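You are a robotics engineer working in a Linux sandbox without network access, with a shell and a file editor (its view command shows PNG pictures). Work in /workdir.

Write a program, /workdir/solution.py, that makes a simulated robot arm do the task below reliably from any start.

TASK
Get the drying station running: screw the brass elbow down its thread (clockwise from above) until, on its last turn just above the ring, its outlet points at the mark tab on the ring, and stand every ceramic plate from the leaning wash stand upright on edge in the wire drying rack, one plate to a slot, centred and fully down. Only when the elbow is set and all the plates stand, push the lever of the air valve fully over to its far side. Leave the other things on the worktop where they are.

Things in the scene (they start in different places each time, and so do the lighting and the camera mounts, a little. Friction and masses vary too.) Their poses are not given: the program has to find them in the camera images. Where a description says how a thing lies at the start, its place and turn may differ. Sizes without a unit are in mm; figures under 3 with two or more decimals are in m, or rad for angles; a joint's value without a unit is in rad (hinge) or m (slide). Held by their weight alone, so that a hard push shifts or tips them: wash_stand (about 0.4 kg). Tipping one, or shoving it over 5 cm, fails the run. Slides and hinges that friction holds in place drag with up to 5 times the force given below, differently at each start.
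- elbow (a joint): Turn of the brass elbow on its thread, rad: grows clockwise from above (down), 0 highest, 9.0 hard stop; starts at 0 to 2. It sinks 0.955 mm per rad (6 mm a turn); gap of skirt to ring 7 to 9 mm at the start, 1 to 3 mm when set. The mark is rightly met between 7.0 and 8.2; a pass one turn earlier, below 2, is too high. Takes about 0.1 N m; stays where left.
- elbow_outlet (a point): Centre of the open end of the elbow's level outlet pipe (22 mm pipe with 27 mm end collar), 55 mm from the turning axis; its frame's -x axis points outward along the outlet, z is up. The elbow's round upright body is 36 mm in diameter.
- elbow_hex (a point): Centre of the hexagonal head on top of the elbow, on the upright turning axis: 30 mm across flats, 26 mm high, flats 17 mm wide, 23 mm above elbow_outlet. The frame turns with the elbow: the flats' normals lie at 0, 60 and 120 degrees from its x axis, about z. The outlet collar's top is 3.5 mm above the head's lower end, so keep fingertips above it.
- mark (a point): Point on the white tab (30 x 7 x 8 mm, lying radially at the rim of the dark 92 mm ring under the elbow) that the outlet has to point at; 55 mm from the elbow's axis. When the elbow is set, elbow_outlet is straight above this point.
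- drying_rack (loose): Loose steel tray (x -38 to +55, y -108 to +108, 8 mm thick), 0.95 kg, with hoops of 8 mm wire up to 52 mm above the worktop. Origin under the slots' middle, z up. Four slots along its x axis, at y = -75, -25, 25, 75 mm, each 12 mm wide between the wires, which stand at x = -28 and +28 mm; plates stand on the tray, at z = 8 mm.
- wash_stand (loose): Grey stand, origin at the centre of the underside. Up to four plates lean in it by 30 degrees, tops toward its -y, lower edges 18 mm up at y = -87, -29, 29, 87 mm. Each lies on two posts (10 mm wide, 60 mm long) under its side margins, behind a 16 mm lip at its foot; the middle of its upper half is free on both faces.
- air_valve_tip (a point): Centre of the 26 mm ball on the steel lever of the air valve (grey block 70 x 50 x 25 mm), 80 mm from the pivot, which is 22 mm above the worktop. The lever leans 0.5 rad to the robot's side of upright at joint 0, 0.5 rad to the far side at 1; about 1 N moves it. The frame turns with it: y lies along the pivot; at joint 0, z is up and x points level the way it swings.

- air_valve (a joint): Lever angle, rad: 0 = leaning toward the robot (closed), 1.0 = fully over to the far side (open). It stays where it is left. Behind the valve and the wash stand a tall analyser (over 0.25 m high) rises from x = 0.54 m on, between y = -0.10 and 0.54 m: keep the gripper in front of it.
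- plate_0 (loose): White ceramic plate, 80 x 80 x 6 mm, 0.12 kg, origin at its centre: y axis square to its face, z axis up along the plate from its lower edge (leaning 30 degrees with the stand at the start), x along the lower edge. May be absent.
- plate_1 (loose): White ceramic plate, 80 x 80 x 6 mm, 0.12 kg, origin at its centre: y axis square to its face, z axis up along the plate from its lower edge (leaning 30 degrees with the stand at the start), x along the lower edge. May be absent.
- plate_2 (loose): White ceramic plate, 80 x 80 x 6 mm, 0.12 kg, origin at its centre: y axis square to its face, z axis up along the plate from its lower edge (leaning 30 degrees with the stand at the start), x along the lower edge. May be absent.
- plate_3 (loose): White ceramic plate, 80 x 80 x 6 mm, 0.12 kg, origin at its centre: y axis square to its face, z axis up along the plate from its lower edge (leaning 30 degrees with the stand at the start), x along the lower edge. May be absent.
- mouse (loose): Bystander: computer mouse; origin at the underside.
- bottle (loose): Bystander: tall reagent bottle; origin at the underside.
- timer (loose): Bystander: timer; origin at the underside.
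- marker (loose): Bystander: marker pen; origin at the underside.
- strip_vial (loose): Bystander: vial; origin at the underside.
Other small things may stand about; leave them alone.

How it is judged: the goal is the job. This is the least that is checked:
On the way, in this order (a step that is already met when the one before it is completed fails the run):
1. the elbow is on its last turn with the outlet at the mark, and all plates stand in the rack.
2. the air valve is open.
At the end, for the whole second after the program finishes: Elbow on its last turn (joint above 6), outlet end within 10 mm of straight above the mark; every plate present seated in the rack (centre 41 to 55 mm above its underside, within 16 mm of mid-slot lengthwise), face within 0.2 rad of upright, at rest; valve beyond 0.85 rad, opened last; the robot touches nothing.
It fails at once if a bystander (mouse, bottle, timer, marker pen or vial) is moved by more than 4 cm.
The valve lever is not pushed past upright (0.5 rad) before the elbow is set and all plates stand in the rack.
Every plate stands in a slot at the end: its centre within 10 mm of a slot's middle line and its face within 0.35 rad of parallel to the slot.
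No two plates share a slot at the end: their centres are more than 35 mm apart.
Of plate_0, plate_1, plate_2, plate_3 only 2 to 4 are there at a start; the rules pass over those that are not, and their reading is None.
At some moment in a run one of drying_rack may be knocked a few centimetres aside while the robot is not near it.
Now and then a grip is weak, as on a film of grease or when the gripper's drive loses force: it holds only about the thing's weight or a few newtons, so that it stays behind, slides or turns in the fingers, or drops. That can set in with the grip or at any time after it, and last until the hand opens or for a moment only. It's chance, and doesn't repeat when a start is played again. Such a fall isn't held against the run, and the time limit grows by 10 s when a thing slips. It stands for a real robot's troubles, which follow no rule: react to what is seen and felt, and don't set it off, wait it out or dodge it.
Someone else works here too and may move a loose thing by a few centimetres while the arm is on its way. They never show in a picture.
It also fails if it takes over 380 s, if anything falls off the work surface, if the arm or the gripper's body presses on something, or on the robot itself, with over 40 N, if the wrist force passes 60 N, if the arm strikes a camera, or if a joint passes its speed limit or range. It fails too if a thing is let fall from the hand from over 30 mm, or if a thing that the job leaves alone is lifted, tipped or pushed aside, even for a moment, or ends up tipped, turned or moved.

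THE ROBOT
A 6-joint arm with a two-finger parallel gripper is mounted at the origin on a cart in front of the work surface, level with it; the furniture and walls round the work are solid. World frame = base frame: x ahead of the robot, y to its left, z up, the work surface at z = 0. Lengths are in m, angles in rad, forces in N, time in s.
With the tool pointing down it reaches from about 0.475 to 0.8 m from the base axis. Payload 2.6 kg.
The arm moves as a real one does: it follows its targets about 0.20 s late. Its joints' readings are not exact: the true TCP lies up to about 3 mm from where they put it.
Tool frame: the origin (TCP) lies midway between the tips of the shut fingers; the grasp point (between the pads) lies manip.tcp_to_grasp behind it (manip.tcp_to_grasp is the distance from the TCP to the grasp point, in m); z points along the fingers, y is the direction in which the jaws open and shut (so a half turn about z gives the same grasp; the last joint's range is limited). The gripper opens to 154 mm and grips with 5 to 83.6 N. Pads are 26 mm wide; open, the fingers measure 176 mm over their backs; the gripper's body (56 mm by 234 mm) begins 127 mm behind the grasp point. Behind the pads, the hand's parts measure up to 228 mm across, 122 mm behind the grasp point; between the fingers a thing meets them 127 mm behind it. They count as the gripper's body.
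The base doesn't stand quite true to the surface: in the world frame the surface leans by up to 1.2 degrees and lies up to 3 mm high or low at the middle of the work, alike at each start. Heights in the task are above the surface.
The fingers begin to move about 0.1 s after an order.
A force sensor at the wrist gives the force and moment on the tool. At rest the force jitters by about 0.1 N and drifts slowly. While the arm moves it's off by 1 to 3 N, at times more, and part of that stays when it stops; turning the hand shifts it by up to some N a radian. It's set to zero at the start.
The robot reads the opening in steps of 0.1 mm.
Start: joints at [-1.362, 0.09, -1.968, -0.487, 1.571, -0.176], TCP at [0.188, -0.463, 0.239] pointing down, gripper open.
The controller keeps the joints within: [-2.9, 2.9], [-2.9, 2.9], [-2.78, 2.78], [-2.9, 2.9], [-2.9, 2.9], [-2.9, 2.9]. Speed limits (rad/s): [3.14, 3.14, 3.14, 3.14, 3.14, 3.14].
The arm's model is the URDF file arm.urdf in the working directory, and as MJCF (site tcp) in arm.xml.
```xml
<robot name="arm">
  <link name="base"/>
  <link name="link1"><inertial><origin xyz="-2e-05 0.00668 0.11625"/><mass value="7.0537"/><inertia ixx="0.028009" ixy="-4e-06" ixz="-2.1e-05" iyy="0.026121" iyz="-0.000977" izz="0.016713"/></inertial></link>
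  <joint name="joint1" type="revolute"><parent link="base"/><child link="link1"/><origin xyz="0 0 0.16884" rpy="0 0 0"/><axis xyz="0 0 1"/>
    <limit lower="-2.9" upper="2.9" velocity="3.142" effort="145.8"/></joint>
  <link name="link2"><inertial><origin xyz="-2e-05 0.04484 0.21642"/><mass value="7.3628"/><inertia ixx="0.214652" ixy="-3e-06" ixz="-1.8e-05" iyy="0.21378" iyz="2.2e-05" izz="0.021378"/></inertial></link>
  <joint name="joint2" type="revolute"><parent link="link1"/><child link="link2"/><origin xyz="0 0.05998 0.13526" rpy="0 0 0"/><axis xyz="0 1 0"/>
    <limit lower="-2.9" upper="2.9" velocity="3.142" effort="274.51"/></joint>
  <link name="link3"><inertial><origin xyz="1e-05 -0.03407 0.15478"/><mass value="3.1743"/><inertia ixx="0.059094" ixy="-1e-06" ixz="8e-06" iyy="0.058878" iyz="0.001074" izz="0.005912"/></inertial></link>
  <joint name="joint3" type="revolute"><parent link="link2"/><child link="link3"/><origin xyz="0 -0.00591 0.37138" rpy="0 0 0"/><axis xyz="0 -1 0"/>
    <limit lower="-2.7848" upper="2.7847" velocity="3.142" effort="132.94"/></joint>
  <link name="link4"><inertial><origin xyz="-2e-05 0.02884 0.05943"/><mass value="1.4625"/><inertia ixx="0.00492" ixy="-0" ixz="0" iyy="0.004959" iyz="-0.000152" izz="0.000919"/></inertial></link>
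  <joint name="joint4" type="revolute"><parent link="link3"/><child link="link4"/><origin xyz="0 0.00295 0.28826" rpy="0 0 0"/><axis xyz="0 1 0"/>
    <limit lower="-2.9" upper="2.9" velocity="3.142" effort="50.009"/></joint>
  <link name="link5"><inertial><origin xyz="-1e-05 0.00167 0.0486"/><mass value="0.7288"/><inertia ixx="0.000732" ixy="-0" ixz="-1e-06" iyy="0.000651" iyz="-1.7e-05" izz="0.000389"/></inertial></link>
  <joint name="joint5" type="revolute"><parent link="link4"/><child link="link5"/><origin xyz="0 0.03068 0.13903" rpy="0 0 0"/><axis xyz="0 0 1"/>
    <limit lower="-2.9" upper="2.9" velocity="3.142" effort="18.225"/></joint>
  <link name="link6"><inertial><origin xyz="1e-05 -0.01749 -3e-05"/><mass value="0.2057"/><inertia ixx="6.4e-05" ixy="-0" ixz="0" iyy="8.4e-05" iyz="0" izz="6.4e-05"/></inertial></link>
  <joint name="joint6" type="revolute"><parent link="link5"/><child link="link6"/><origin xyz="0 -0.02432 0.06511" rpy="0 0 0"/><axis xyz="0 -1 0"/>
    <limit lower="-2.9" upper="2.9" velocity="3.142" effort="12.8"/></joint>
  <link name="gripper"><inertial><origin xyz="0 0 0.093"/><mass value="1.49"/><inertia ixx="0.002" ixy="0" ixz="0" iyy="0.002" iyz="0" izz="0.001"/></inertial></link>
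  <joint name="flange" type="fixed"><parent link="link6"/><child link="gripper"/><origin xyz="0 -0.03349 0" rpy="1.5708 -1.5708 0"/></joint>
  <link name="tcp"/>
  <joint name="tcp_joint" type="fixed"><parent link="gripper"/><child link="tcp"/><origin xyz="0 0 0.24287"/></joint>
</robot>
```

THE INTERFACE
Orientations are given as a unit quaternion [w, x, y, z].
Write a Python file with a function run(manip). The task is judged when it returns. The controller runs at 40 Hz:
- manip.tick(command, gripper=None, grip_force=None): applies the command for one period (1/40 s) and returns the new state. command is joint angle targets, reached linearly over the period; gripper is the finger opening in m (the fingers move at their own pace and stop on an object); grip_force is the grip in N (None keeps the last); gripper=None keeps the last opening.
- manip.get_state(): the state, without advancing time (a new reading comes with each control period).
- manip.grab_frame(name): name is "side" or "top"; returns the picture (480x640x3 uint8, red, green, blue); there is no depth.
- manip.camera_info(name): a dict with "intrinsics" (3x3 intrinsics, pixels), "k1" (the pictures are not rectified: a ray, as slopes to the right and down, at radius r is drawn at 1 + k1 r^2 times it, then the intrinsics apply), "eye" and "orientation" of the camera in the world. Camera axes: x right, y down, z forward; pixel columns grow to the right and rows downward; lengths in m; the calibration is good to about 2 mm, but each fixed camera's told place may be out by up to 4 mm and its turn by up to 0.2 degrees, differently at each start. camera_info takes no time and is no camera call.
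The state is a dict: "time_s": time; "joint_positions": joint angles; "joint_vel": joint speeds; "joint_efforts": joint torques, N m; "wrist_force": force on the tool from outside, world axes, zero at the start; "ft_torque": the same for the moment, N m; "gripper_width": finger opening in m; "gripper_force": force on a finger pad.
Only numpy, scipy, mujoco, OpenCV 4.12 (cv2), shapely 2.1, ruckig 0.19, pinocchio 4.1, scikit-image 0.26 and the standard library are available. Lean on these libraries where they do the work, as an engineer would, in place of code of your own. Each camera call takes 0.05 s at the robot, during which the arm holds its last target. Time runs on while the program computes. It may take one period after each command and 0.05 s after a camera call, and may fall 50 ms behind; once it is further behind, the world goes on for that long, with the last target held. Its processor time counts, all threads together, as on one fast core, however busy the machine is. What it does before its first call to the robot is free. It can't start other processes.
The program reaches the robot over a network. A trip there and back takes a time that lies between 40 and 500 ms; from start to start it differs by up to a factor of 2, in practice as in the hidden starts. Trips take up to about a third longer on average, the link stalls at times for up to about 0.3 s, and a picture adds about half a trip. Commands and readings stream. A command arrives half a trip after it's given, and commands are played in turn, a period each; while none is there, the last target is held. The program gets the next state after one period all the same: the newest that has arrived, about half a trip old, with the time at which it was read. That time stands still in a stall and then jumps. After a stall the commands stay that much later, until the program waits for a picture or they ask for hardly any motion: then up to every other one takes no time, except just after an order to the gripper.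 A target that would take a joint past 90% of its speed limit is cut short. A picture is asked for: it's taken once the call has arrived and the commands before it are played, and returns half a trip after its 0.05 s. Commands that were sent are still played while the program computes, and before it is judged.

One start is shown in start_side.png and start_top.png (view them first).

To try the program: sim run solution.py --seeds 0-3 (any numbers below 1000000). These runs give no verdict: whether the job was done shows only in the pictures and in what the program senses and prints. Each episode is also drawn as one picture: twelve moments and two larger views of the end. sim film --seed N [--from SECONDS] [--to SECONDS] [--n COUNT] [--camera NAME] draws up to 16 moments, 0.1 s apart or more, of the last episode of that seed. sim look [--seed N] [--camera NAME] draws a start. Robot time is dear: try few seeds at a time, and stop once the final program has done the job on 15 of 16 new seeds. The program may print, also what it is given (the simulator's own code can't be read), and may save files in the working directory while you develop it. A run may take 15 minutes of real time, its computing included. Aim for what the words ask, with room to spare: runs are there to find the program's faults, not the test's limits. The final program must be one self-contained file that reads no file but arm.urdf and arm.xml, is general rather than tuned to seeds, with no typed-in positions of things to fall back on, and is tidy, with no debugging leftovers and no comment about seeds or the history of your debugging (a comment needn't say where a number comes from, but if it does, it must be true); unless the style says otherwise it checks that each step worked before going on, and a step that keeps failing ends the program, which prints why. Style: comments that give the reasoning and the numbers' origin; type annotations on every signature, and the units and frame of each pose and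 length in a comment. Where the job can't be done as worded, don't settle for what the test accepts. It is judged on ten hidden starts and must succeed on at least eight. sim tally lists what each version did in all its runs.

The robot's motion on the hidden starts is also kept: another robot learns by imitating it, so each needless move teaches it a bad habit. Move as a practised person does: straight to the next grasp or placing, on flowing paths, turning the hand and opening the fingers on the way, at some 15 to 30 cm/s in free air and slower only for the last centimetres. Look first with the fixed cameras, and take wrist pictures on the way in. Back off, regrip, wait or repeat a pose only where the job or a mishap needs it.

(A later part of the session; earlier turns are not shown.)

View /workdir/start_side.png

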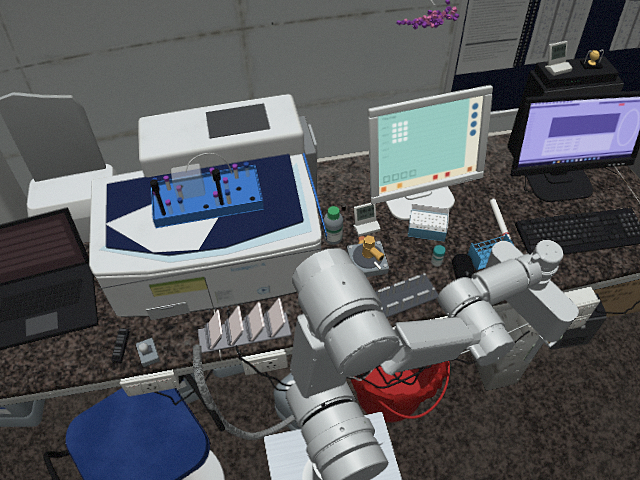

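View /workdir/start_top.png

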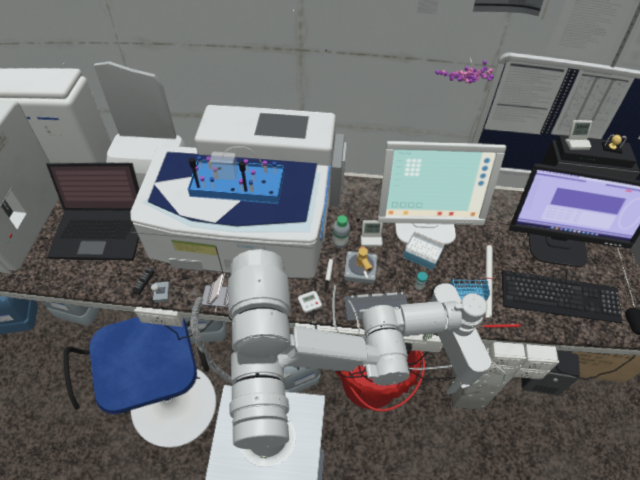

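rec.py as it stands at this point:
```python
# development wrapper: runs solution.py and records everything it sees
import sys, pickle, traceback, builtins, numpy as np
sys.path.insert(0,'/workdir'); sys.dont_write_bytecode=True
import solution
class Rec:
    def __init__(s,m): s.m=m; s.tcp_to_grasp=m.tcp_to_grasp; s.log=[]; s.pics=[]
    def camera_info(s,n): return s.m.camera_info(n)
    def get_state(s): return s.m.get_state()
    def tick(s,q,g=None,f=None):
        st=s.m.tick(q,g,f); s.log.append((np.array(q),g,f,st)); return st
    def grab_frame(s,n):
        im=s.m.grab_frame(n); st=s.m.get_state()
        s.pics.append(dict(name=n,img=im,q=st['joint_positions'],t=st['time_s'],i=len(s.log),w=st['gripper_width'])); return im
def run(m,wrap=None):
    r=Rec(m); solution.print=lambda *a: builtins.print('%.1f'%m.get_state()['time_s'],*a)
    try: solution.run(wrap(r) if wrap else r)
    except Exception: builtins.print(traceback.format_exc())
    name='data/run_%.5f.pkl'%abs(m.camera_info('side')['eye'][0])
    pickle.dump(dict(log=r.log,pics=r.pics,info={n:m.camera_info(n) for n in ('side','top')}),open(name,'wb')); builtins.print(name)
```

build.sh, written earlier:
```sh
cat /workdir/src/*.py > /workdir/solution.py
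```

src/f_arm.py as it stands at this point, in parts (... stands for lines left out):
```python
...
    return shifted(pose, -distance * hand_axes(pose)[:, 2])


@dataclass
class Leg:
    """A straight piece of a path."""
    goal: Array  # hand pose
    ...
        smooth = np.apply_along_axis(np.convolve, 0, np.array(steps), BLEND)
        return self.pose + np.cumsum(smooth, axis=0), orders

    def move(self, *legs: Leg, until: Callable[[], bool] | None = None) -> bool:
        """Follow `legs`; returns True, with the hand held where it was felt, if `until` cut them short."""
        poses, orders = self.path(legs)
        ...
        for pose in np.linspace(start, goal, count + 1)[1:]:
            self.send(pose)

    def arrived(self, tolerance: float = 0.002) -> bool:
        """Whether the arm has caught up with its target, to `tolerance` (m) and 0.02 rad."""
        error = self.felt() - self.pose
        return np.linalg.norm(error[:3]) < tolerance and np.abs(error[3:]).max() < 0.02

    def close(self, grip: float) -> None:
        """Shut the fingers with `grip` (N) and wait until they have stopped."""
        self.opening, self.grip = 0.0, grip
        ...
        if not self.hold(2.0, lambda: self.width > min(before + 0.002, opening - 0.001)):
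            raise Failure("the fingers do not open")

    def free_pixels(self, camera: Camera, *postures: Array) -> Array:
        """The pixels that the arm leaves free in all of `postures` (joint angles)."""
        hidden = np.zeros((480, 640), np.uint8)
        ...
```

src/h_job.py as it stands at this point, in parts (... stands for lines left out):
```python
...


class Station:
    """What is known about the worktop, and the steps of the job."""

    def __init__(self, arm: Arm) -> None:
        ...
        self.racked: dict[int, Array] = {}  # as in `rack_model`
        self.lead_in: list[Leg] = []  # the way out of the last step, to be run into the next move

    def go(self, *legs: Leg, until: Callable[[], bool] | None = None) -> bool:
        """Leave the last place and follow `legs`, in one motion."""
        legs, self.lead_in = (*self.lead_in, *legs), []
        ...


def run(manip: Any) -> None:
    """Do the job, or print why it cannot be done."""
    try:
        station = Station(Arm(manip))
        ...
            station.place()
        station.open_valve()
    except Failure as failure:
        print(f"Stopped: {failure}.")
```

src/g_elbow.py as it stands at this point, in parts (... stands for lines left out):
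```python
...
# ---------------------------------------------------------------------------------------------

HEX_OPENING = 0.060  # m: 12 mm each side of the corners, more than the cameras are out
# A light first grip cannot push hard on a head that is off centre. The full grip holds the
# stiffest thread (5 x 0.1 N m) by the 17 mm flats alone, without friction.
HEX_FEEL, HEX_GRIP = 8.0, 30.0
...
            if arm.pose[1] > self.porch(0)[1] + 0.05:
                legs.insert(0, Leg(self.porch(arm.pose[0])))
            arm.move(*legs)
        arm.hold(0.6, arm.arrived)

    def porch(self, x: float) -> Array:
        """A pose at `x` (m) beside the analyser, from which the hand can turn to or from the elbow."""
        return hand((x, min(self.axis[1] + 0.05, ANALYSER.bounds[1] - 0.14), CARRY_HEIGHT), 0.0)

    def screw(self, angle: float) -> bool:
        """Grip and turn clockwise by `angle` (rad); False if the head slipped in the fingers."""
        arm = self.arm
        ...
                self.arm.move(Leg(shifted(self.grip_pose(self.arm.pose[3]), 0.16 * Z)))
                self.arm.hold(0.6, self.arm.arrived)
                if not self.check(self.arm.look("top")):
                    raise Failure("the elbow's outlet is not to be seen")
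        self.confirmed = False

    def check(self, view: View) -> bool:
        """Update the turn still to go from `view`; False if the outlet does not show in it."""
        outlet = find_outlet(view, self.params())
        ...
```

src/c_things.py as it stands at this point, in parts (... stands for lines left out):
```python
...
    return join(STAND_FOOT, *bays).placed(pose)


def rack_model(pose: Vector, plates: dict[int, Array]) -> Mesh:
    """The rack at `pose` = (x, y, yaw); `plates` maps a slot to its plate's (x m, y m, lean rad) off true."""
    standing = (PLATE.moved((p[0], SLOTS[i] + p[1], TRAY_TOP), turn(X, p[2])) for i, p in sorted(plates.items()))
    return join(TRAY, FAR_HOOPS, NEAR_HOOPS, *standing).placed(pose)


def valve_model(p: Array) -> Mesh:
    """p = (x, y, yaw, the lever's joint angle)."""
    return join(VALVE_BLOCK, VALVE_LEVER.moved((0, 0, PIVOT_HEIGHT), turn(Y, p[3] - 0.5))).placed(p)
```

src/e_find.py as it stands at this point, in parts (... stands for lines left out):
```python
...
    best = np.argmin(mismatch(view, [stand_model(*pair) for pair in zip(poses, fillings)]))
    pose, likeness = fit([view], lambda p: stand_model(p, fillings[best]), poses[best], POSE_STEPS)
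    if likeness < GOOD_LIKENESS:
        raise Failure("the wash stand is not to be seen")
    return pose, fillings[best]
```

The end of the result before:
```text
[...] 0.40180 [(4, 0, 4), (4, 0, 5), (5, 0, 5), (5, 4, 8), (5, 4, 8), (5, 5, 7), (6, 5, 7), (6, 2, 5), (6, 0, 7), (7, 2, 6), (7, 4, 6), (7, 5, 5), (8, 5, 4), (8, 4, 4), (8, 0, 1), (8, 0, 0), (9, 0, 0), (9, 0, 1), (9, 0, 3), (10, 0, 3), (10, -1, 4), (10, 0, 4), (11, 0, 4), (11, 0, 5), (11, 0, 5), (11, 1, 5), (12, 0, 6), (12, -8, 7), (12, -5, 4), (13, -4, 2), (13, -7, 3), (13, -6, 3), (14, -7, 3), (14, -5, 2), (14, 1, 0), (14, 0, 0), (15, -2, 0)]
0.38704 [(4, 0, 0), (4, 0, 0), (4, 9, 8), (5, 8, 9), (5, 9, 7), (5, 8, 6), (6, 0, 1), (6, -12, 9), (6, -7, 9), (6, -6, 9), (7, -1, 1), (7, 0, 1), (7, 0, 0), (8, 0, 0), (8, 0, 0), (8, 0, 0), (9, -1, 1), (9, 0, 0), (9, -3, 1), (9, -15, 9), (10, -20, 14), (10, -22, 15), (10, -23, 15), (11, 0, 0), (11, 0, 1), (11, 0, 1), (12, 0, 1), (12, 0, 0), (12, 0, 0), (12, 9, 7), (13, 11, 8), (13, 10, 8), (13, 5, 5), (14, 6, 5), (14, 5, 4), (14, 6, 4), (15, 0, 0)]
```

```bash
cd /workdir; python - <<'E'
import re
def sub(f,a,b,new):
    s=open(f).read(); i=s.index(a); j=s.index(b,i) if b else len(s); open(f,'w').write(s[:i]+new+s[j:])
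def rep(f,a,b):
    s=open(f).read(); assert a in s,a; open(f,'w').write(s.replace(a,b))
f='src/f_arm.py'
sub(f,"    def move(self","    def arrived",'''    def move(self, *legs: Leg, bump: Guard | None = None, cancel: Guard | None = None) -> bool:
        """Follow `legs`; False if cut short, at once by `bump` or gently by `cancel`."""
        poses, orders = self.path(legs)
        for i, pose in enumerate(poses):
            self.opening = orders.get(i, self.opening)
            self.send(pose)
            if bump is not None and bump():
                self.halt()
                return False
            if cancel is not None and cancel():
                for k in i + np.cumsum(np.linspace(0.9, 0.1, 9)):  # run out along the path
                    self.send(np.array([np.interp(k, np.arange(len(poses)), column) for column in poses.T]))
                return False
        return True

    def halt(self) -> None:
        """Take back the target's lead over the arm, which would otherwise be driven home."""
        start, goal = self.pose, self.felt()
        count = 3 + int(max(np.linalg.norm((goal - start)[:3]) / 0.008, np.abs(goal - start)[3:].max() / 0.05))
        for pose in np.linspace(start, goal, count + 1)[1:]:
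            self.send(pose)

    def pushed(self, direction: Array, limit: float) -> Guard:
        """A guard that holds once the force along `direction` has grown by `limit` (N) from now."""
        rest = self.force(8)
        return lambda: (self.force(2) - rest) @ direction > limit

''')
rep(f,"until: Callable[[], bool] | None","until: Guard | None")
rep(f,"@dataclass\nclass Leg:","Guard = Callable[[], bool]\n\n\n@dataclass\nclass Leg:")
sub(f,"    def close(self","    def free_pixels",'''    def order_fingers(self, opening: float, grip: float | None = None) -> None:
        """Set the fingers going to `opening` (m), with `grip` (N); a picture can be taken meanwhile."""
        self.opening, self.grip = opening, grip or self.grip
        self.hold(2 * PERIOD)

    def await_grip(self) -> None:
        """Wait until the closing fingers have stopped."""
        widths: deque[float] = deque(maxlen=3)

        def stopped() -> bool:
            widths.append(self.width)
            pressing = self.state["gripper_force"] > 1.0 or self.width < 0.002
            return len(widths) == 3 and pressing and np.ptp(widths) < 0.0004

        self.hold(1.5, stopped)

    def await_release(self, thickness: float) -> None:
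        """Wait until the opening fingers have let go of a thing of `thickness` (m)."""
        if not self.hold(2.0, lambda: self.width > thickness + 0.004):
            raise Failure("the fingers do not open")

''')
f='src/g_elbow.py'
sub(f,"# A light first","HEX_DEPTH",'''# A light first grip cannot push hard on a head that is off centre. The working grip holds 0.37 N m
# by the 17 mm flats alone, and about twice that with friction; more would only let greater side
# forces through. After a slip, the strong grip holds the stiffest thread (0.5 N m) without friction.
HEX_FEEL, HEX_GRIP, HEX_STRONG_GRIP = 6.0, 22.0, 32.0
# The hand yields to force at this rate (m/s per N), less in z, where the arm is stiffest. At some
# 8 and 20 N/mm, the force then dies away in about 0.7 s, slowly enough for 0.5 s of delay.
YIELD = np.array([0.00018, 0.00018, 0.00008])
''')
sub(f,"    def screw(self","    def check(self",'''    def screw(self, angle: float, grip: float) -> bool:
        """Grip with `grip` (N) and turn clockwise by `angle` (rad); False if the head slipped or bound."""
        arm = self.arm
        rest = arm.force(6)
        arm.order_fingers(0.0, HEX_FEEL)
        arm.await_grip()
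        if not 0.028 < arm.width < 0.052:
            return False
        # Off centre, one finger arrives first: the gap left tells how far, the force which way.
        push = (arm.force() - rest) @ hand_axes(arm.pose)[:, 1]
        self.touch(arm.felt(), np.sign(push) * (arm.width - HEX_FLATS) / 2 if abs(push) > 4 else 0.0, 1.0)
        if np.linalg.norm(self.axis - arm.pose[:2]) > 0.003:
            arm.move(Leg(self.grip_pose(arm.pose[3]), 0.04))
        arm.grip = grip
        if not arm.hold(1.0, lambda: arm.width < HEX_FLATS + 0.0012):
            return False
        rates = np.full(max(1, round(abs(angle) / SCREW_SPEED / PERIOD)), 1.0)
        rates = np.convolve(rates, np.hanning(36))  # 0.9 s to speed, for the axis to be felt out
        rates = np.concatenate([rates * angle / rates.sum(), np.zeros(8)])  # and the arm's lag
        last_yaw, give = arm.felt()[3], np.zeros(3)
        for rate in rates:
            felt, load = arm.felt(), arm.force() - rest
            # The head forces the fingers apart as it slips: 2 mm are about 0.13 rad.
            if arm.width > HEX_FLATS + 0.002 or np.linalg.norm(load) > 45:
                return False
            if arm.width < HEX_FLATS + 0.0005:
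                self.touch(felt, 0.0, abs(felt[3] - last_yaw) / 0.15)
            last_yaw = felt[3]
            self.to_go -= rate
            give = np.clip(give + YIELD * load * PERIOD, -0.004, 0.004)
            goal = shifted(self.grip_pose(arm.pose[3] - rate), give)
            # Held off centre across the pads, the hand must circle the axis. It gives way by most
            # of that offset, and the rest eases it to the middle.
            across = hand_axes(felt)[:2, 0] @ (felt[:2] - self.axis)
            goal[:2] += 0.6 * across * hand_axes(goal)[:2, 0]
            goal[:2] = arm.pose[:2] + 0.3 * (goal[:2] - arm.pose[:2])
            arm.send(goal)
        return True

    def stroke(self, grip: float) -> bool:
        """One stroke towards the mark, ending with the fingers open; False if it went wrong."""
        yaw, angle = self.next_stroke()
        self.reach(yaw)
        held = self.screw(angle, grip)
        self.arm.order_fingers(HEX_OPENING)
        self.arm.await_release(HEX_FLATS + 0.002)
        return held

''')
rep(f,"arm.hold(0.6, arm.arrived)\n\n    def porch","arm.hold(0.6, lambda: arm.arrived(0.005))\n\n    def porch")
f='src/c_things.py'
sub(f,"def rack_model","def valve_model",'''def rack_model(pose: Vector, plates: dict[int, Array]) -> Mesh:
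    """The rack at `pose` = (x, y, yaw); `plates` maps a slot to how far off true its plate is (x, y, lean, yaw)."""
    standing = (PLATE.moved((p[0], SLOTS[i] + p[1], TRAY_TOP), turn(Z, p[3]) @ turn(X, p[2]))
                for i, p in sorted(plates.items()))
    return join(TRAY, FAR_HOOPS, NEAR_HOOPS, *standing).placed(pose)


''')
f='src/e_find.py'
s=open(f).read()+'''def refit_racked(view: View, rack: Array, plates: dict[int, Array], slot: int) -> Array:
    """How far off true the plate in `slot` stands (see `rack_model`); a knock can slide it far."""
    def model(p: Array) -> Mesh:
        return rack_model(rack, {**plates, slot: p})

    patch = Patch(view, model(plates[slot]), 7)
    patch.adapt(model(plates[slot]))
    trials = [np.array([x, *plates[slot][1:]]) for x in np.arange(-0.028, 0.029, 0.007)]
    return fit([view], model, min(trials, key=lambda p: patch.cost(model(p))), (0.0015, 0.001, 0.015, 0.03), 5)[0]


'''
open(f,'w').write(s)
E
cat > src/i_job.py <<'E'
# ---------------------------------------------------------------------------------------------
# The job
# ---------------------------------------------------------------------------------------------

# The arm is stiff (15 N/mm) and hears of a touch 0.4 s late. So a plate is carried firmly but put
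# down in a light grip, in which it slides up if it meets the tray or a wire.
PLATE_GRIP, LIGHT_GRIP = 25.0, 6.0
CARRY_HEIGHT = 0.175  # m, TCP: the plate in hand is 30 mm above those in the rack, and above the elbow
OFF_CENTRE = 0.009  # m along its slot, of the 16 mm allowed, beyond which a plate is put right
MISHAPS = 10  # after so many, the program gives up


class Station:
    """What is known about the worktop, and the steps of the job."""

    def __init__(self, arm: Arm) -> None:
        self.arm = arm
        top, side = arm.look("top"), arm.look("side")
        # Each camera is out by some mm. Both see the valve: moving each by half their disagreement
        # makes them agree, and takes out part of the error.
        by_top, by_side = find_valve(top), find_valve(side)
        half = np.append((by_side - by_top)[:2] / 2, 0.0)
        top.camera.eye += half
        side.camera.eye -= half
        self.valve = (by_top + by_side) / 2  # as in `valve_model`
        self.elbow = Elbow(arm, find_elbow(top))
        self.stand, self.bays = find_stand(side)  # (x, y, yaw), and the bays with a plate
        self.rack: Array | None = None  # (x, y, yaw); the arm hides it at the start
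        self.racked: dict[int, Array] = {}  # as in `rack_model`
        self.unchecked: set[int] = set()  # slots whose plate has not been seen since it was put there
        self.strays = 0  # plates that are neither in the stand nor in the rack
        self.along_error = 0.0  # m that plates from the stand come to stand too far along their slots
        self.way_out: list[Leg] = []  # out of the last step; it is run into the next move
        self.mishaps = 0

    def mishap(self, what: str) -> None:
        """Report something that went wrong, and give up if too much has."""
        self.mishaps += 1
        if self.mishaps > MISHAPS:
            raise Failure(f"too many mishaps, the last being that {what}")
        print(f"Mishap: {what}.")

    def go(self, *legs: Leg, cancel: Guard | None = None) -> bool:
        """Leave the last place and follow `legs`, in one motion; False if cancelled."""
        legs, self.way_out = (*self.way_out, *legs), []
        return self.arm.move(*legs, cancel=cancel)

    def rise(self) -> None:
        """Make the way out end at carrying height."""
        last = self.way_out[-1].goal if self.way_out else self.arm.pose
        if last[2] < CARRY_HEIGHT - 0.02:
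            self.way_out.append(Leg(shifted(last, (CARRY_HEIGHT - last[2]) * Z), 0.2))

    # Looking

    def clear_view(self, mesh: Mesh, *names: str) -> list[View]:
        """Step aside, no further than needed, and take pictures in which the arm does not hide `mesh`."""
        self.rise()
        here = self.way_out[-1].goal if self.way_out else self.arm.pose
        # Along the worktop's front, where the hand clears the analyser and all that stands about.
        poses = [hand((0.47, y, CARRY_HEIGHT + 0.02), 0.0) for y in np.arange(-0.60, 0.56, 0.05)]
        self.go(Leg(max(poses, key=lambda pose: min(
            0.97, *(self.arm.would_see(name, pose, mesh) for name in names)) - 0.1 * abs(pose[1] - here[1]))))
        self.arm.hold(0.6, lambda: self.arm.arrived(0.01))
        return [self.arm.look(name) for name in names]

    def stand_mesh(self, pose: Array) -> Mesh:
        """The stand with its plates, at `pose` (x, y, yaw)."""
        return stand_model(pose, self.bays)

    def rack_mesh(self, pose: Array) -> Mesh:
        """The rack with its plates, at `pose` (x, y, yaw)."""
        return rack_model(pose, self.racked)

    @staticmethod
    def unmoved(view: View, model: Callable[[Array], Mesh], pose: Array, tolerance: float) -> bool:
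        """Whether what shows of a thing, however little, is within `tolerance` (m) of `pose`."""
        seen, likeness = fit([view], model, pose, (0.001, 0.001, 0), 3)
        print(f"  unmoved {view.camera.name} {view.share_seen(model(pose)):.2f} {likeness:.2f} {np.round((seen - pose) * 1000, 1)}")
        return likeness > GOOD_LIKENESS and np.linalg.norm(seen - pose) < tolerance

    @staticmethod
    def follow(view: View, model: Callable[[Array], Mesh], pose: Array, reach: float) -> tuple[Array, float]:
        """Pose and likeness of a thing last seen at `pose`; beyond `reach` (m) it is searched for."""
        near = fit([view], model, pose, POSE_STEPS, 5)
        print(f"  follow {view.camera.name} {view.share_seen(model(pose)):.2f} {near[1]:.2f} {np.round((near[0] - pose) * 1000, 1)}")
        if near[1] > 0.8 and np.linalg.norm((near[0] - pose)[:2]) < reach:
            return near
        return max(near, locate(view, model, around(pose, 0.08), pose[2] + YAWS[1:-1]), key=lambda found: found[1])

    def see_stand(self, view: View) -> bool:
        """Update the stand and its plates from the side camera's `view`; False if it does not show well."""
        pose, likeness = self.follow(view, self.stand_mesh, self.stand, 0.008)
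        if likeness < GOOD_LIKENESS or view.share_seen(self.stand_mesh(pose)) < 0.45:
            return False
        self.stand, self.bays = pose, filled_bays(view, pose, self.bays)
        return True

    def see_rack(self, view: View) -> bool:
        """Update the rack and its plates from the top camera's `view`; False if it does not show well."""
        if not self.elbow.confirmed:
            self.elbow.check(view)
            print("  elbow", self.elbow.to_go, self.elbow.confirmed)
        if self.rack is None:
            pose, likeness = locate(view, self.rack_mesh, BESIDE_ANALYSER, YAWS)
        else:
            pose, likeness = self.follow(view, self.rack_mesh, self.rack, 0.002)
        if view.share_seen(self.rack_mesh(pose)) < 0.6:
            return False
        knocked = self.rack is not None and np.linalg.norm((pose - self.rack)[:2]) > 0.004
        for slot in set(self.racked) if knocked else self.unchecked:
            self.racked[slot] = refit_racked(view, pose, self.racked, slot)
            print("  plate", slot, np.round(self.racked[slot] * 1000, 1))
        if knocked and self.racked:
            pose, likeness = fit([view], self.rack_mesh, pose, POSE_STEPS)
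        if likeness < GOOD_LIKENESS:
            return False
        if knocked:
            print(f"The rack has moved by {np.linalg.norm((pose - self.rack)[:2]) * 1000:.0f} mm.", likeness)
        elif len(self.racked) == len(self.unchecked) == 1:
            self.along_error = float(np.clip(self.racked[min(self.unchecked)][0], -0.008, 0.008))
        self.rack, self.unchecked = pose, set()
        return True

    def find_stand_again(self) -> None:
        """Step aside for a full view of the stand."""
        if not self.see_stand(*self.clear_view(self.stand_mesh(self.stand), "side")):
            raise Failure("the wash stand is not to be seen")

    def find_rack_again(self) -> None:
        """Step aside for a full view of the rack."""
        where = block("dark", (0.5, -0.3, 0), (0.2, 0.4, 0.01)) if self.rack is None else self.rack_mesh(self.rack)
        if not self.see_rack(*self.clear_view(where, "top")):
            raise Failure("the drying rack is not to be seen")

    # The elbow

    def set_elbow(self) -> None:
        """Screw the elbow to the mark. The arm hides it meanwhile, so a later picture confirms it."""
        elbow, grip = self.elbow, HEX_GRIP
        while abs(elbow.to_go) > 0.02 and not elbow.confirmed:
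            held = elbow.stroke(grip)
            self.align_cameras()
            if not held:
                self.mishap("the elbow's head slipped or bound in the fingers")
                self.way_out, grip = elbow.exit_legs(self.stand[0]), HEX_STRONG_GRIP
                self.find_outlet_again()
        if not elbow.confirmed:
            self.way_out = elbow.exit_legs(self.stand[0])

    def find_outlet_again(self) -> None:
        """Step aside for a full view of the elbow."""
        sweep = rod("brass", (*self.elbow.axis, 0.03), (*self.elbow.axis, 0.1), 0.06)
        if not self.elbow.check(*self.clear_view(sweep, "top")):
            raise Failure("the elbow's outlet is not to be seen")

    def align_cameras(self) -> None:
        """Shift the cameras, and all seen with them, so that the elbow shows where it was felt.

        This takes out the errors of cameras and joint readings together, close to the rack, whose
        slots leave only 3 mm to each side of a plate.
        """
        error = self.elbow.axis - self.elbow.seen[:2]
        print("  align", np.round(error * 1000, 1))
        for camera in self.arm.cameras.values():
            camera.eye[:2] += error
        for pose in (self.elbow.seen, self.valve, self.stand, *([] if self.rack is None else [self.rack])):
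            pose[:2] += error

    # The plates

    def bay_grasp(self, bay: int) -> Grasp:
        """The usual grasp on the plate in `bay`."""
        axes = turn(Z, self.stand[2])
        foot = axes @ (0, BAYS[bay], BAY_HEIGHT) + (*self.stand[:2], 0)
        grasp = face_grasp(foot, axes @ turn(X, LEAN))
        return replace(grasp, foot=grasp.foot + self.along_error * X)

    def take(self, grasp: Grasp, speed: float) -> bool:
        """From close by, move in at `speed` (m/s) and grip; False, with the fingers open, if that fails."""
        arm, goal = self.arm, grasp.pose
        blocked = arm.pushed(-hand_axes(goal)[:, 2], 7.0)
        if not arm.move(Leg(backed(goal, 0.04), 0.12), Leg(goal, speed), bump=blocked):
            self.mishap("the fingers met something on the way to a plate")
            return False
        arm.order_fingers(0.0, PLATE_GRIP)
        if not self.see_rack(arm.look("top")):
            self.unchecked = set(self.racked)
        arm.await_grip()
        print("  gripped", round(arm.width, 4), round(arm.state["gripper_force"], 1))
        if abs(arm.width - grasp.thickness) < 0.003 and arm.hold(0.3, lambda: arm.state["gripper_force"] > 0.7 * PLATE_GRIP):
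            return True
        self.mishap("the grip on a plate is not sound")
        arm.order_fingers(grasp.opening)
        arm.await_release(grasp.thickness)
        return False

    def move_plate(self) -> None:
        """Take a plate from the stand to the rack."""
        arm = self.arm
        bay = min(self.bays)  # plates lean towards the lower bays, so this one has none in its way
        grasp = self.bay_grasp(bay)
        hover = backed(grasp.pose, 0.06)
        self.go(Leg(shifted(hover, (0, -0.05, 0.04)), opening=grasp.opening), Leg(hover, 0.2))
        if not self.unmoved(arm.look("side"), self.stand_mesh, self.stand, 0.004):
            self.mishap("the wash stand is not where it was")
            self.find_stand_again()
            return
        taken = self.take(grasp, NEAR_SPEED)
        # A slow start, while the joints break loose from their friction and the foot is behind its lip.
        self.way_out = [Leg(backed(grasp.pose, 0.01), 0.035), Leg(backed(grasp.pose, 0.10), 0.22)]
        if not taken:
            self.find_stand_again()
            return
        self.bays.discard(bay)
        self.put(grasp)

    def free_slot(self) -> int:
        """The nearest free slot, since the arm hides least of the rack there, and none by the analyser."""
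        free = sorted(set(range(len(SLOTS))) - set(self.racked), reverse=True)
        spare = len(free) > len(self.bays) + self.strays + 1
        clear = [s for s in free if clear_of_analyser(hand(self.slot_foot(s) + 0.05 * Z, self.rack[2]))]
        return clear[0] if spare and clear else free[0]

    def slot_foot(self, slot: int) -> Array:
        """Where the middle of a plate's lower edge belongs in `slot` (m)."""
        return turn(Z, self.rack[2]) @ (0, SLOTS[slot], TRAY_TOP) + (*self.rack[:2], 0)

    def put(self, grasp: Grasp) -> None:
        """Stand the plate in hand in the rack, or account for it if it is lost on the way."""
        arm = self.arm

        def lost() -> bool:
            return arm.width < grasp.thickness - 0.003

        def above(slot: int, height: float) -> Array:
            return grasp.holding(self.slot_foot(slot) + height * Z, self.rack[2])

        if self.rack is None:
            self.find_rack_again()
        aside = 0.0  # m across the slot, tried after the plate has met a wire
        while not lost():
            slot = self.free_slot()
            # A last look from above; over the farthest slot the arm would hide too much.
            if not self.go(Leg(above(max(slot, 1), OVER_PLATES)), cancel=lost):
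                break
            if not self.unmoved(arm.look("top"), self.rack_mesh, self.rack, 0.0025):
                self.mishap("the rack is not where it was")
                self.find_rack_again()
                continue
            if lost():
                break
            goal = shifted(above(slot, -0.004), turn(Z, self.rack[2]) @ Y * aside)
            pressed, arm.grip = arm.pushed(Z, 4.5), LIGHT_GRIP
            if arm.move(Leg(shifted(goal, (OVER_PLATES - 0.01) * Z), 0.15), Leg(shifted(goal, 0.065 * Z), 0.15),
                        Leg(goal, NEAR_SPEED), bump=lambda: lost() or (pressed() and arm.felt()[2] > goal[2] + 0.036)):
                arm.hold(0.6, lambda: arm.felt()[2] < goal[2] + 0.006)
                print("  down", np.round((arm.felt() - goal)[:3] * 1000, 1), np.round(arm.force(), 1))
                if not lost():
                    self.release(grasp, slot)
                    return
            elif not lost():
                self.mishap("the plate met a wire of the rack")
                grasp, aside = self.after_bump(grasp, goal, aside)
                self.find_rack_again()
        self.mishap("the plate slipped out of the fingers")
        self.strays += 1
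        self.rise()

    def after_bump(self, grasp: Grasp, goal: Array, aside: float) -> tuple[Grasp, float]:
        """The grasp after the plate has slid up in it, and the next offset to try across the slot (m)."""
        arm, lowest = self.arm, self.arm.felt()
        for _ in range(24):  # the arm's overshoot shows only now
            arm.send(arm.pose)
            lowest = min(lowest, arm.felt(), key=lambda pose: pose[2])
        arm.grip = PLATE_GRIP
        slid = np.clip(HOOP_TOP - TRAY_TOP - (lowest[2] - goal[2] - 0.004), 0.0, 0.03)
        # A wire's round shoulder pushes the hand towards the slot. Lacking that hint, try each side.
        pushed = (lowest - goal)[:3] @ turn(Z, self.rack[2]) @ Y
        aside = aside + 0.003 * np.sign(pushed) if abs(pushed) > 0.002 else (-aside if aside > 0 else 0.004 - aside)
        return replace(grasp, foot=grasp.foot + slid * Z), aside

    def release(self, grasp: Grasp, slot: int) -> None:
        """Let go of the plate in `slot`, and look at the stand while the fingers open."""
        arm = self.arm
        arm.order_fingers(grasp.thickness + 0.024)
        self.racked[slot] = np.zeros(4)
        self.unchecked.add(slot)
        self.see_stand(arm.look("side"))
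        arm.await_release(grasp.thickness)
        self.way_out = [Leg(backed(arm.pose, 0.065), 0.2)]

    # The valve

    def behind_ball(self, angle: float, gap: float = 0.0) -> Array:
        """The shut fingers `gap` (m) short of the ball at the lever's `angle` (rad), tips 9 mm below its centre."""
        centre = turn(Z, self.valve[2]) @ turn(Y, angle - 0.5) @ Z * LEVER + (*self.valve[:2], PIVOT_HEIGHT)
        return hand(centre - (BALL_RADIUS + PAD_WIDTH / 2 + gap, 0, 0.009), 0.0)

    def inspect(self) -> bool:
        """Go to the valve, from where the rest is in view; True if the elbow is set and all plates stand."""
        start = self.behind_ball(0.0, 0.02)
        self.go(Leg(shifted(start, (0, -0.06, 0.05)), opening=0.002), Leg(start, 0.2))
        self.unchecked = set(self.racked)
        if not self.see_rack(self.arm.look("top")):
            raise Failure("the drying rack is not to be seen")
        return True

    def open_valve(self) -> None:
        """Push the lever over until its stop is felt."""
        arm = self.arm
        while True:
            stop = self.behind_ball(1.0)
            firm, hard = arm.pushed(-X, 9.0), arm.pushed(-X, 22.0)  # the lever itself takes up to 5 N

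            def at_stop() -> bool:
                return hard() or (firm() and arm.felt()[0] > stop[0] - 0.012)

            # The last centimetre is crept: each mm that the news of the stop comes late adds some 6 N.
            arc = [Leg(self.behind_ball(angle), 0.09) for angle in (0.0, 0.25, 0.5, 0.7, 0.88)]
            stopped = not arm.move(*arc, Leg(self.behind_ball(1.0, -0.011), 0.008), bump=at_stop)
            short = stop[0] - arm.felt()[0]
            print("  valve", stopped, round(short, 4))
            self.go(Leg(shifted(arm.pose, (-0.03, 0, 0.01)), 0.12))
            if stopped and short < 0.007:
                arm.hold(0.6, arm.arrived)
                return
            raise Failure("valve")


def run(manip: Any) -> None:
    """Do the job, or print why it cannot be done."""
    try:
        station = Station(Arm(manip))
        station.set_elbow()
        while station.bays:
            station.move_plate()
        station.inspect()
        station.open_valve()
    except Failure as failure:
        print(f"Stopped: {failure}.")
E
rm src/h_job.py
cat > src/h_grasp.py <<'E'
# ---------------------------------------------------------------------------------------------
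# Grasps on a plate. A plate's pose is the middle of one edge (its foot) and its axes: along that
# edge, square to the face, and up the plate.
# ---------------------------------------------------------------------------------------------

PAD_WIDTH = 0.026
GRIP_HEIGHT = 0.053  # m from the foot to the fingertips: the whole pad is on the plate
OVER_PLATES = 0.114  # m above the tray: a plate in hand clears those in the rack by 34 mm


@dataclass
class Grasp:
    """How a plate is taken, and how the hand must then be to hold it upright."""
    pose: Array  # the hand, when taking it
    opening: float  # m, on the way in
    thickness: float  # m, between the fingers
    upright: Array  # the hand's (yaw, roll, pitch), rad, when the plate stands along x
    foot: Array  # m from the TCP to the foot, at that time

    def holding(self, foot: Array, yaw: float) -> Array:
        """The hand pose that stands the plate on `foot` (m), turned by `yaw` (rad)."""
        return hand(foot - turn(Z, yaw) @ self.foot, *(self.upright + (yaw, 0, 0)))


def hand_along(position: Array, axes: Array) -> Array:
    """The hand pose with the TCP at `position` (m) and the tool's `axes`."""
    return hand(position, *Rotation.from_matrix(axes @ FINGERS_DOWN).as_euler("ZXY"))


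def face_grasp(foot: Array, axes: Array) -> Grasp:
    """Pinch the faces, from beyond the top edge. Open, the fingers keep 11 mm from the next plates."""
    pose = hand_along(foot + GRIP_HEIGHT * axes[:, 2], axes @ FINGERS_DOWN)
    return Grasp(pose, 0.050, PLATE_THICKNESS, np.zeros(3), -GRIP_HEIGHT * Z)


E
sh build.sh
cat > drop.py <<'E'
# development: lets go of plates at chosen points of the carry, to see where they land
import sys; sys.path.insert(0,'/workdir'); sys.dont_write_bytecode=True
import numpy as np, rec, solution as S
def run(m):
    rng=np.random.default_rng(int(abs(m.camera_info('side')['eye'][0])*1e6))
    send=S.Arm.send; put=S.Station.put
    def myput(st,g):
        a=st.arm; n=[0]; when=rng.integers(25,125); tick=a.manip.tick
        def t(q,gr,f):
            n[0]+=1
            return tick(q,0.012 if when<=n[0]<when+12 else gr,f)
        a.manip.tick=t; print('drop at',when); put(st,g); a.manip.tick=tick
        st.go(S.Leg(S.hand((.47,.5,.2),0))); a.hold(.5); a.look('top'); a.look('side')
        st.go(S.Leg(S.hand((.47,-.55,.2),0))); a.hold(.5); a.look('top'); a.look('side')
        print('PICS',len(a.manip.pics)-4)
    S.Station.put=myput; S.Station.open_valve=lambda s:None; S.Station.inspect=lambda s:None
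    S.Station.unmoved=staticmethod(lambda *a:True); S.Station.see_stand=lambda *a:True
    rec.run(m)
E
sim run rec.py --seeds 13,6 | cut -c1-200 | grep -v drawn; sim run drop.py --seeds 0,5,12,14 | grep -E "seed|drop at|PICS|data|Stop|Mishap|peaks|Error"
```

```text
seed 13: ran (43.53 s, 0.62 s of it while the program computed)
  peaks (forces smoothed over 0.04 s; joint_speed as a share of its limit): {'wrist_N': 36.03, 'joint_speed': 0.72}; upsets: ['drying_rack was moved 32 mm at 1.9 s']
  printed:
    8.2   align [-5.6  1.6]
    14.1   align [-0.2 -0. ]
    17.2   unmoved side 0.32 0.80 [0.  0.2 0. ]
    18.8   elbow 0.03271555460546649 True
    19.1   gripped 0.0058 24.9
    21.5   unmoved top 0.81 0.93 [-0.1  0.1  0. ]
    23.5   down [-0.2 -0.1  5.6] [ 0.7 -1.1 -2. ]
    24.0   follow side 0.78 0.89 [0.1 5.8 1.8]
    26.6   unmoved side 0.27 0.80 [-0.1  0.3  0. ]
    28.2   follow top 1.00 0.94 [-0.2 -0.4 -1.4]
    28.3   plate 3 [ 2.6 -1.1 -6.9 10.1]
    28.5   gripped 0.0058 24.9
    31.3   unmoved top 0.59 0.92 [-0.1  0.1  0. ]
    33.2   down [-0.1  0.1  5.2] [ 0.2 -0.3 -1.7]
    33.5   follow side 0.87 0.87 [0.5 5.6 6.9]
    37.3   follow top 1.00 0.95 [-0.1 -0.3 -0.5]
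    37.3   plate 2 [ 1.7 -0.9  3.7 14.4]
    37.4   plate 3 [  2.5  -1.6 -15.8  13.3]
    40.9   valve True -0.0026
    data/run_0.37415.pkl
seed 6: ran (53.5 s, 0.47 s of it while the program computed)
  peaks (forces smoothed over 0.04 s; joint_speed as a share of its limit): {'wrist_N': 31.76, 'joint_speed': 0.76}; upsets: ['drying_rack knocked at 16.1 s']
  printed:
    8.8   align [-8.1 -0.4]
    15.1   align [-0.3 -0.5]
    18.2   unmoved side 0.36 0.90 [0.1 0.  0. ]
    19.9   elbow 0.01590174243467768 True
    20.1   gripped 0.0058 25.0
    22.4   unmoved top 0.73 0.89 [-0.1 -0.4  0. ]
    24.2   down [0.4 1.  5.7] [-2.4 -0.7 -1.9]
    24.6   follow side 0.54 0.93 [-1.   5.1 -5.8]
    26.9   unmoved side 0.31 0.89 [0.1 0.4 0. ]
    28.5   follow top 0.95 0.91 [ 0.1  0.  -3.7]
    28.5   plate 3 [5.8 0.6 6.2 7.6]
    28.7   gripped 0.0058 25.0
    31.2   unmoved top 0.52 0.88 [-0.1 -0.6  0. ]
    33.1   down [-0.1  0.1  5.6] [-2.3  0.1 -1.1]
    33.4   follow side 0.65 0.93 [ 0.1  4.1 -2.6]
    35.9   unmoved side 0.26 0.89 [-0.1  0.3  0. ]
    37.6   follow top 1.00 0.92 [-0.2 -0.5 -2.8]
    37.7   plate 2 [8.  0.  9.9 2.9]
    37.8   gripped 0.0058 25.0
    40.6   unmoved top 0.31 0.83 [-0.1 -0.5  0. ]
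    42.5   down [-0.1  0.1  5.3] [-2.4 -0.8 -1.5]
    42.8   follow side 0.73 0.94 [-0.   3.1  1.5]
    46.8   follow top 1.00 0.90 [-0.1 -0.3  0.4]
    46.8   plate 1 [ 1.2 -1.   4.   1.6]
    46.8   plate 2 [ 8.8 -0.1  6.2  8.8]
    46.8   plate 3 [ 6.2  1.1  2.7 14.8]
    50.8   valve True -0.0065
    data/run_0.39809.pkl
2 run
seed 0: ran (87.95 s, 0.53 s of it while the program computed)
  peaks (forces smoothed over 0.04 s; joint_speed as a share of its limit): {'wrist_N': 9.42, 'joint_speed': 0.72}; upsets: ['drying_rack knocked at 51.7 s']
    drop at 67
    21.4 Mishap: the plate slipped out of the fingers.
    PICS 5
    drop at 87
    39.9 Mishap: the plate slipped out of the fingers.
    PICS 12
    drop at 65
    57.6 Mishap: the plate slipped out of the fingers.
    PICS 18
    drop at 94
    76.3 Mishap: the plate slipped out of the fingers.
    PICS 25
    data/run_0.40180.pkl
seed 5: ran (85.5 s, 0.57 s of it while the program computed)
  peaks (forces smoothed over 0.04 s; joint_speed as a share of its limit): {'wrist_N': 14.85, 'joint_speed': 0.75}; upsets: ['drying_rack knocked at 24.4 s']
    drop at 28
    22.5 Mishap: the plate slipped out of the fingers.
    PICS 4
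    drop at 37
    39.1 Mishap: the plate slipped out of the fingers.
    PICS 10
    drop at 34
    55.9 Mishap: the plate slipped out of the fingers.
    PICS 16
    drop at 96
    74.2 Mishap: the plate slipped out of the fingers.
    PICS 23
    data/run_0.37114.pkl
seed 12: ran (84.19 s, 0.54 s of it while the program computed)
  peaks (forces smoothed over 0.04 s; joint_speed as a share of its limit): {'wrist_N': 12.05, 'joint_speed': 0.7}; upsets: ['drying_rack knocked at 14.3 s']
    drop at 122
    PICS 6
    drop at 54
    39.9 Mishap: the plate slipped out of the fingers.
    PICS 12
    drop at 27
    56.3 Mishap: the plate slipped out of the fingers.
    PICS 18
    drop at 62
    73.1 Mishap: the plate slipped out of the fingers.
    PICS 24
    data/run_0.37784.pkl
seed 14: ran (95.82 s, 0.77 s of it while the program computed)
  peaks (forces smoothed over 0.04 s; joint_speed as a share of its limit): {'wrist_N': 24.79, 'joint_speed': 0.7}; upsets: ['drying_rack knocked at 23.7 s']
    drop at 81
    23.1 Mishap: the plate slipped out of the fingers.
    PICS 5
    drop at 120
    42.7 Mishap: the plate slipped out of the fingers.
    PICS 12
    drop at 116
    62.6 Mishap: the plate met a wire of the rack.
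    64.7 Mishap: the plate slipped out of the fingers.
    PICS 20
    drop at 110
    84.3 Mishap: the plate slipped out of the fingers.
    PICS 27
    data/run_0.36864.pkl
seed 0 drawn, picture: /workdir/pics/film_35_0.png
seed 5 drawn, picture: /workdir/pics/film_35_5.png
seed 12 drawn, picture: /workdir/pics/film_35_12.png
seed 14 drawn, picture: /workdir/pics/film_35_14.png
```

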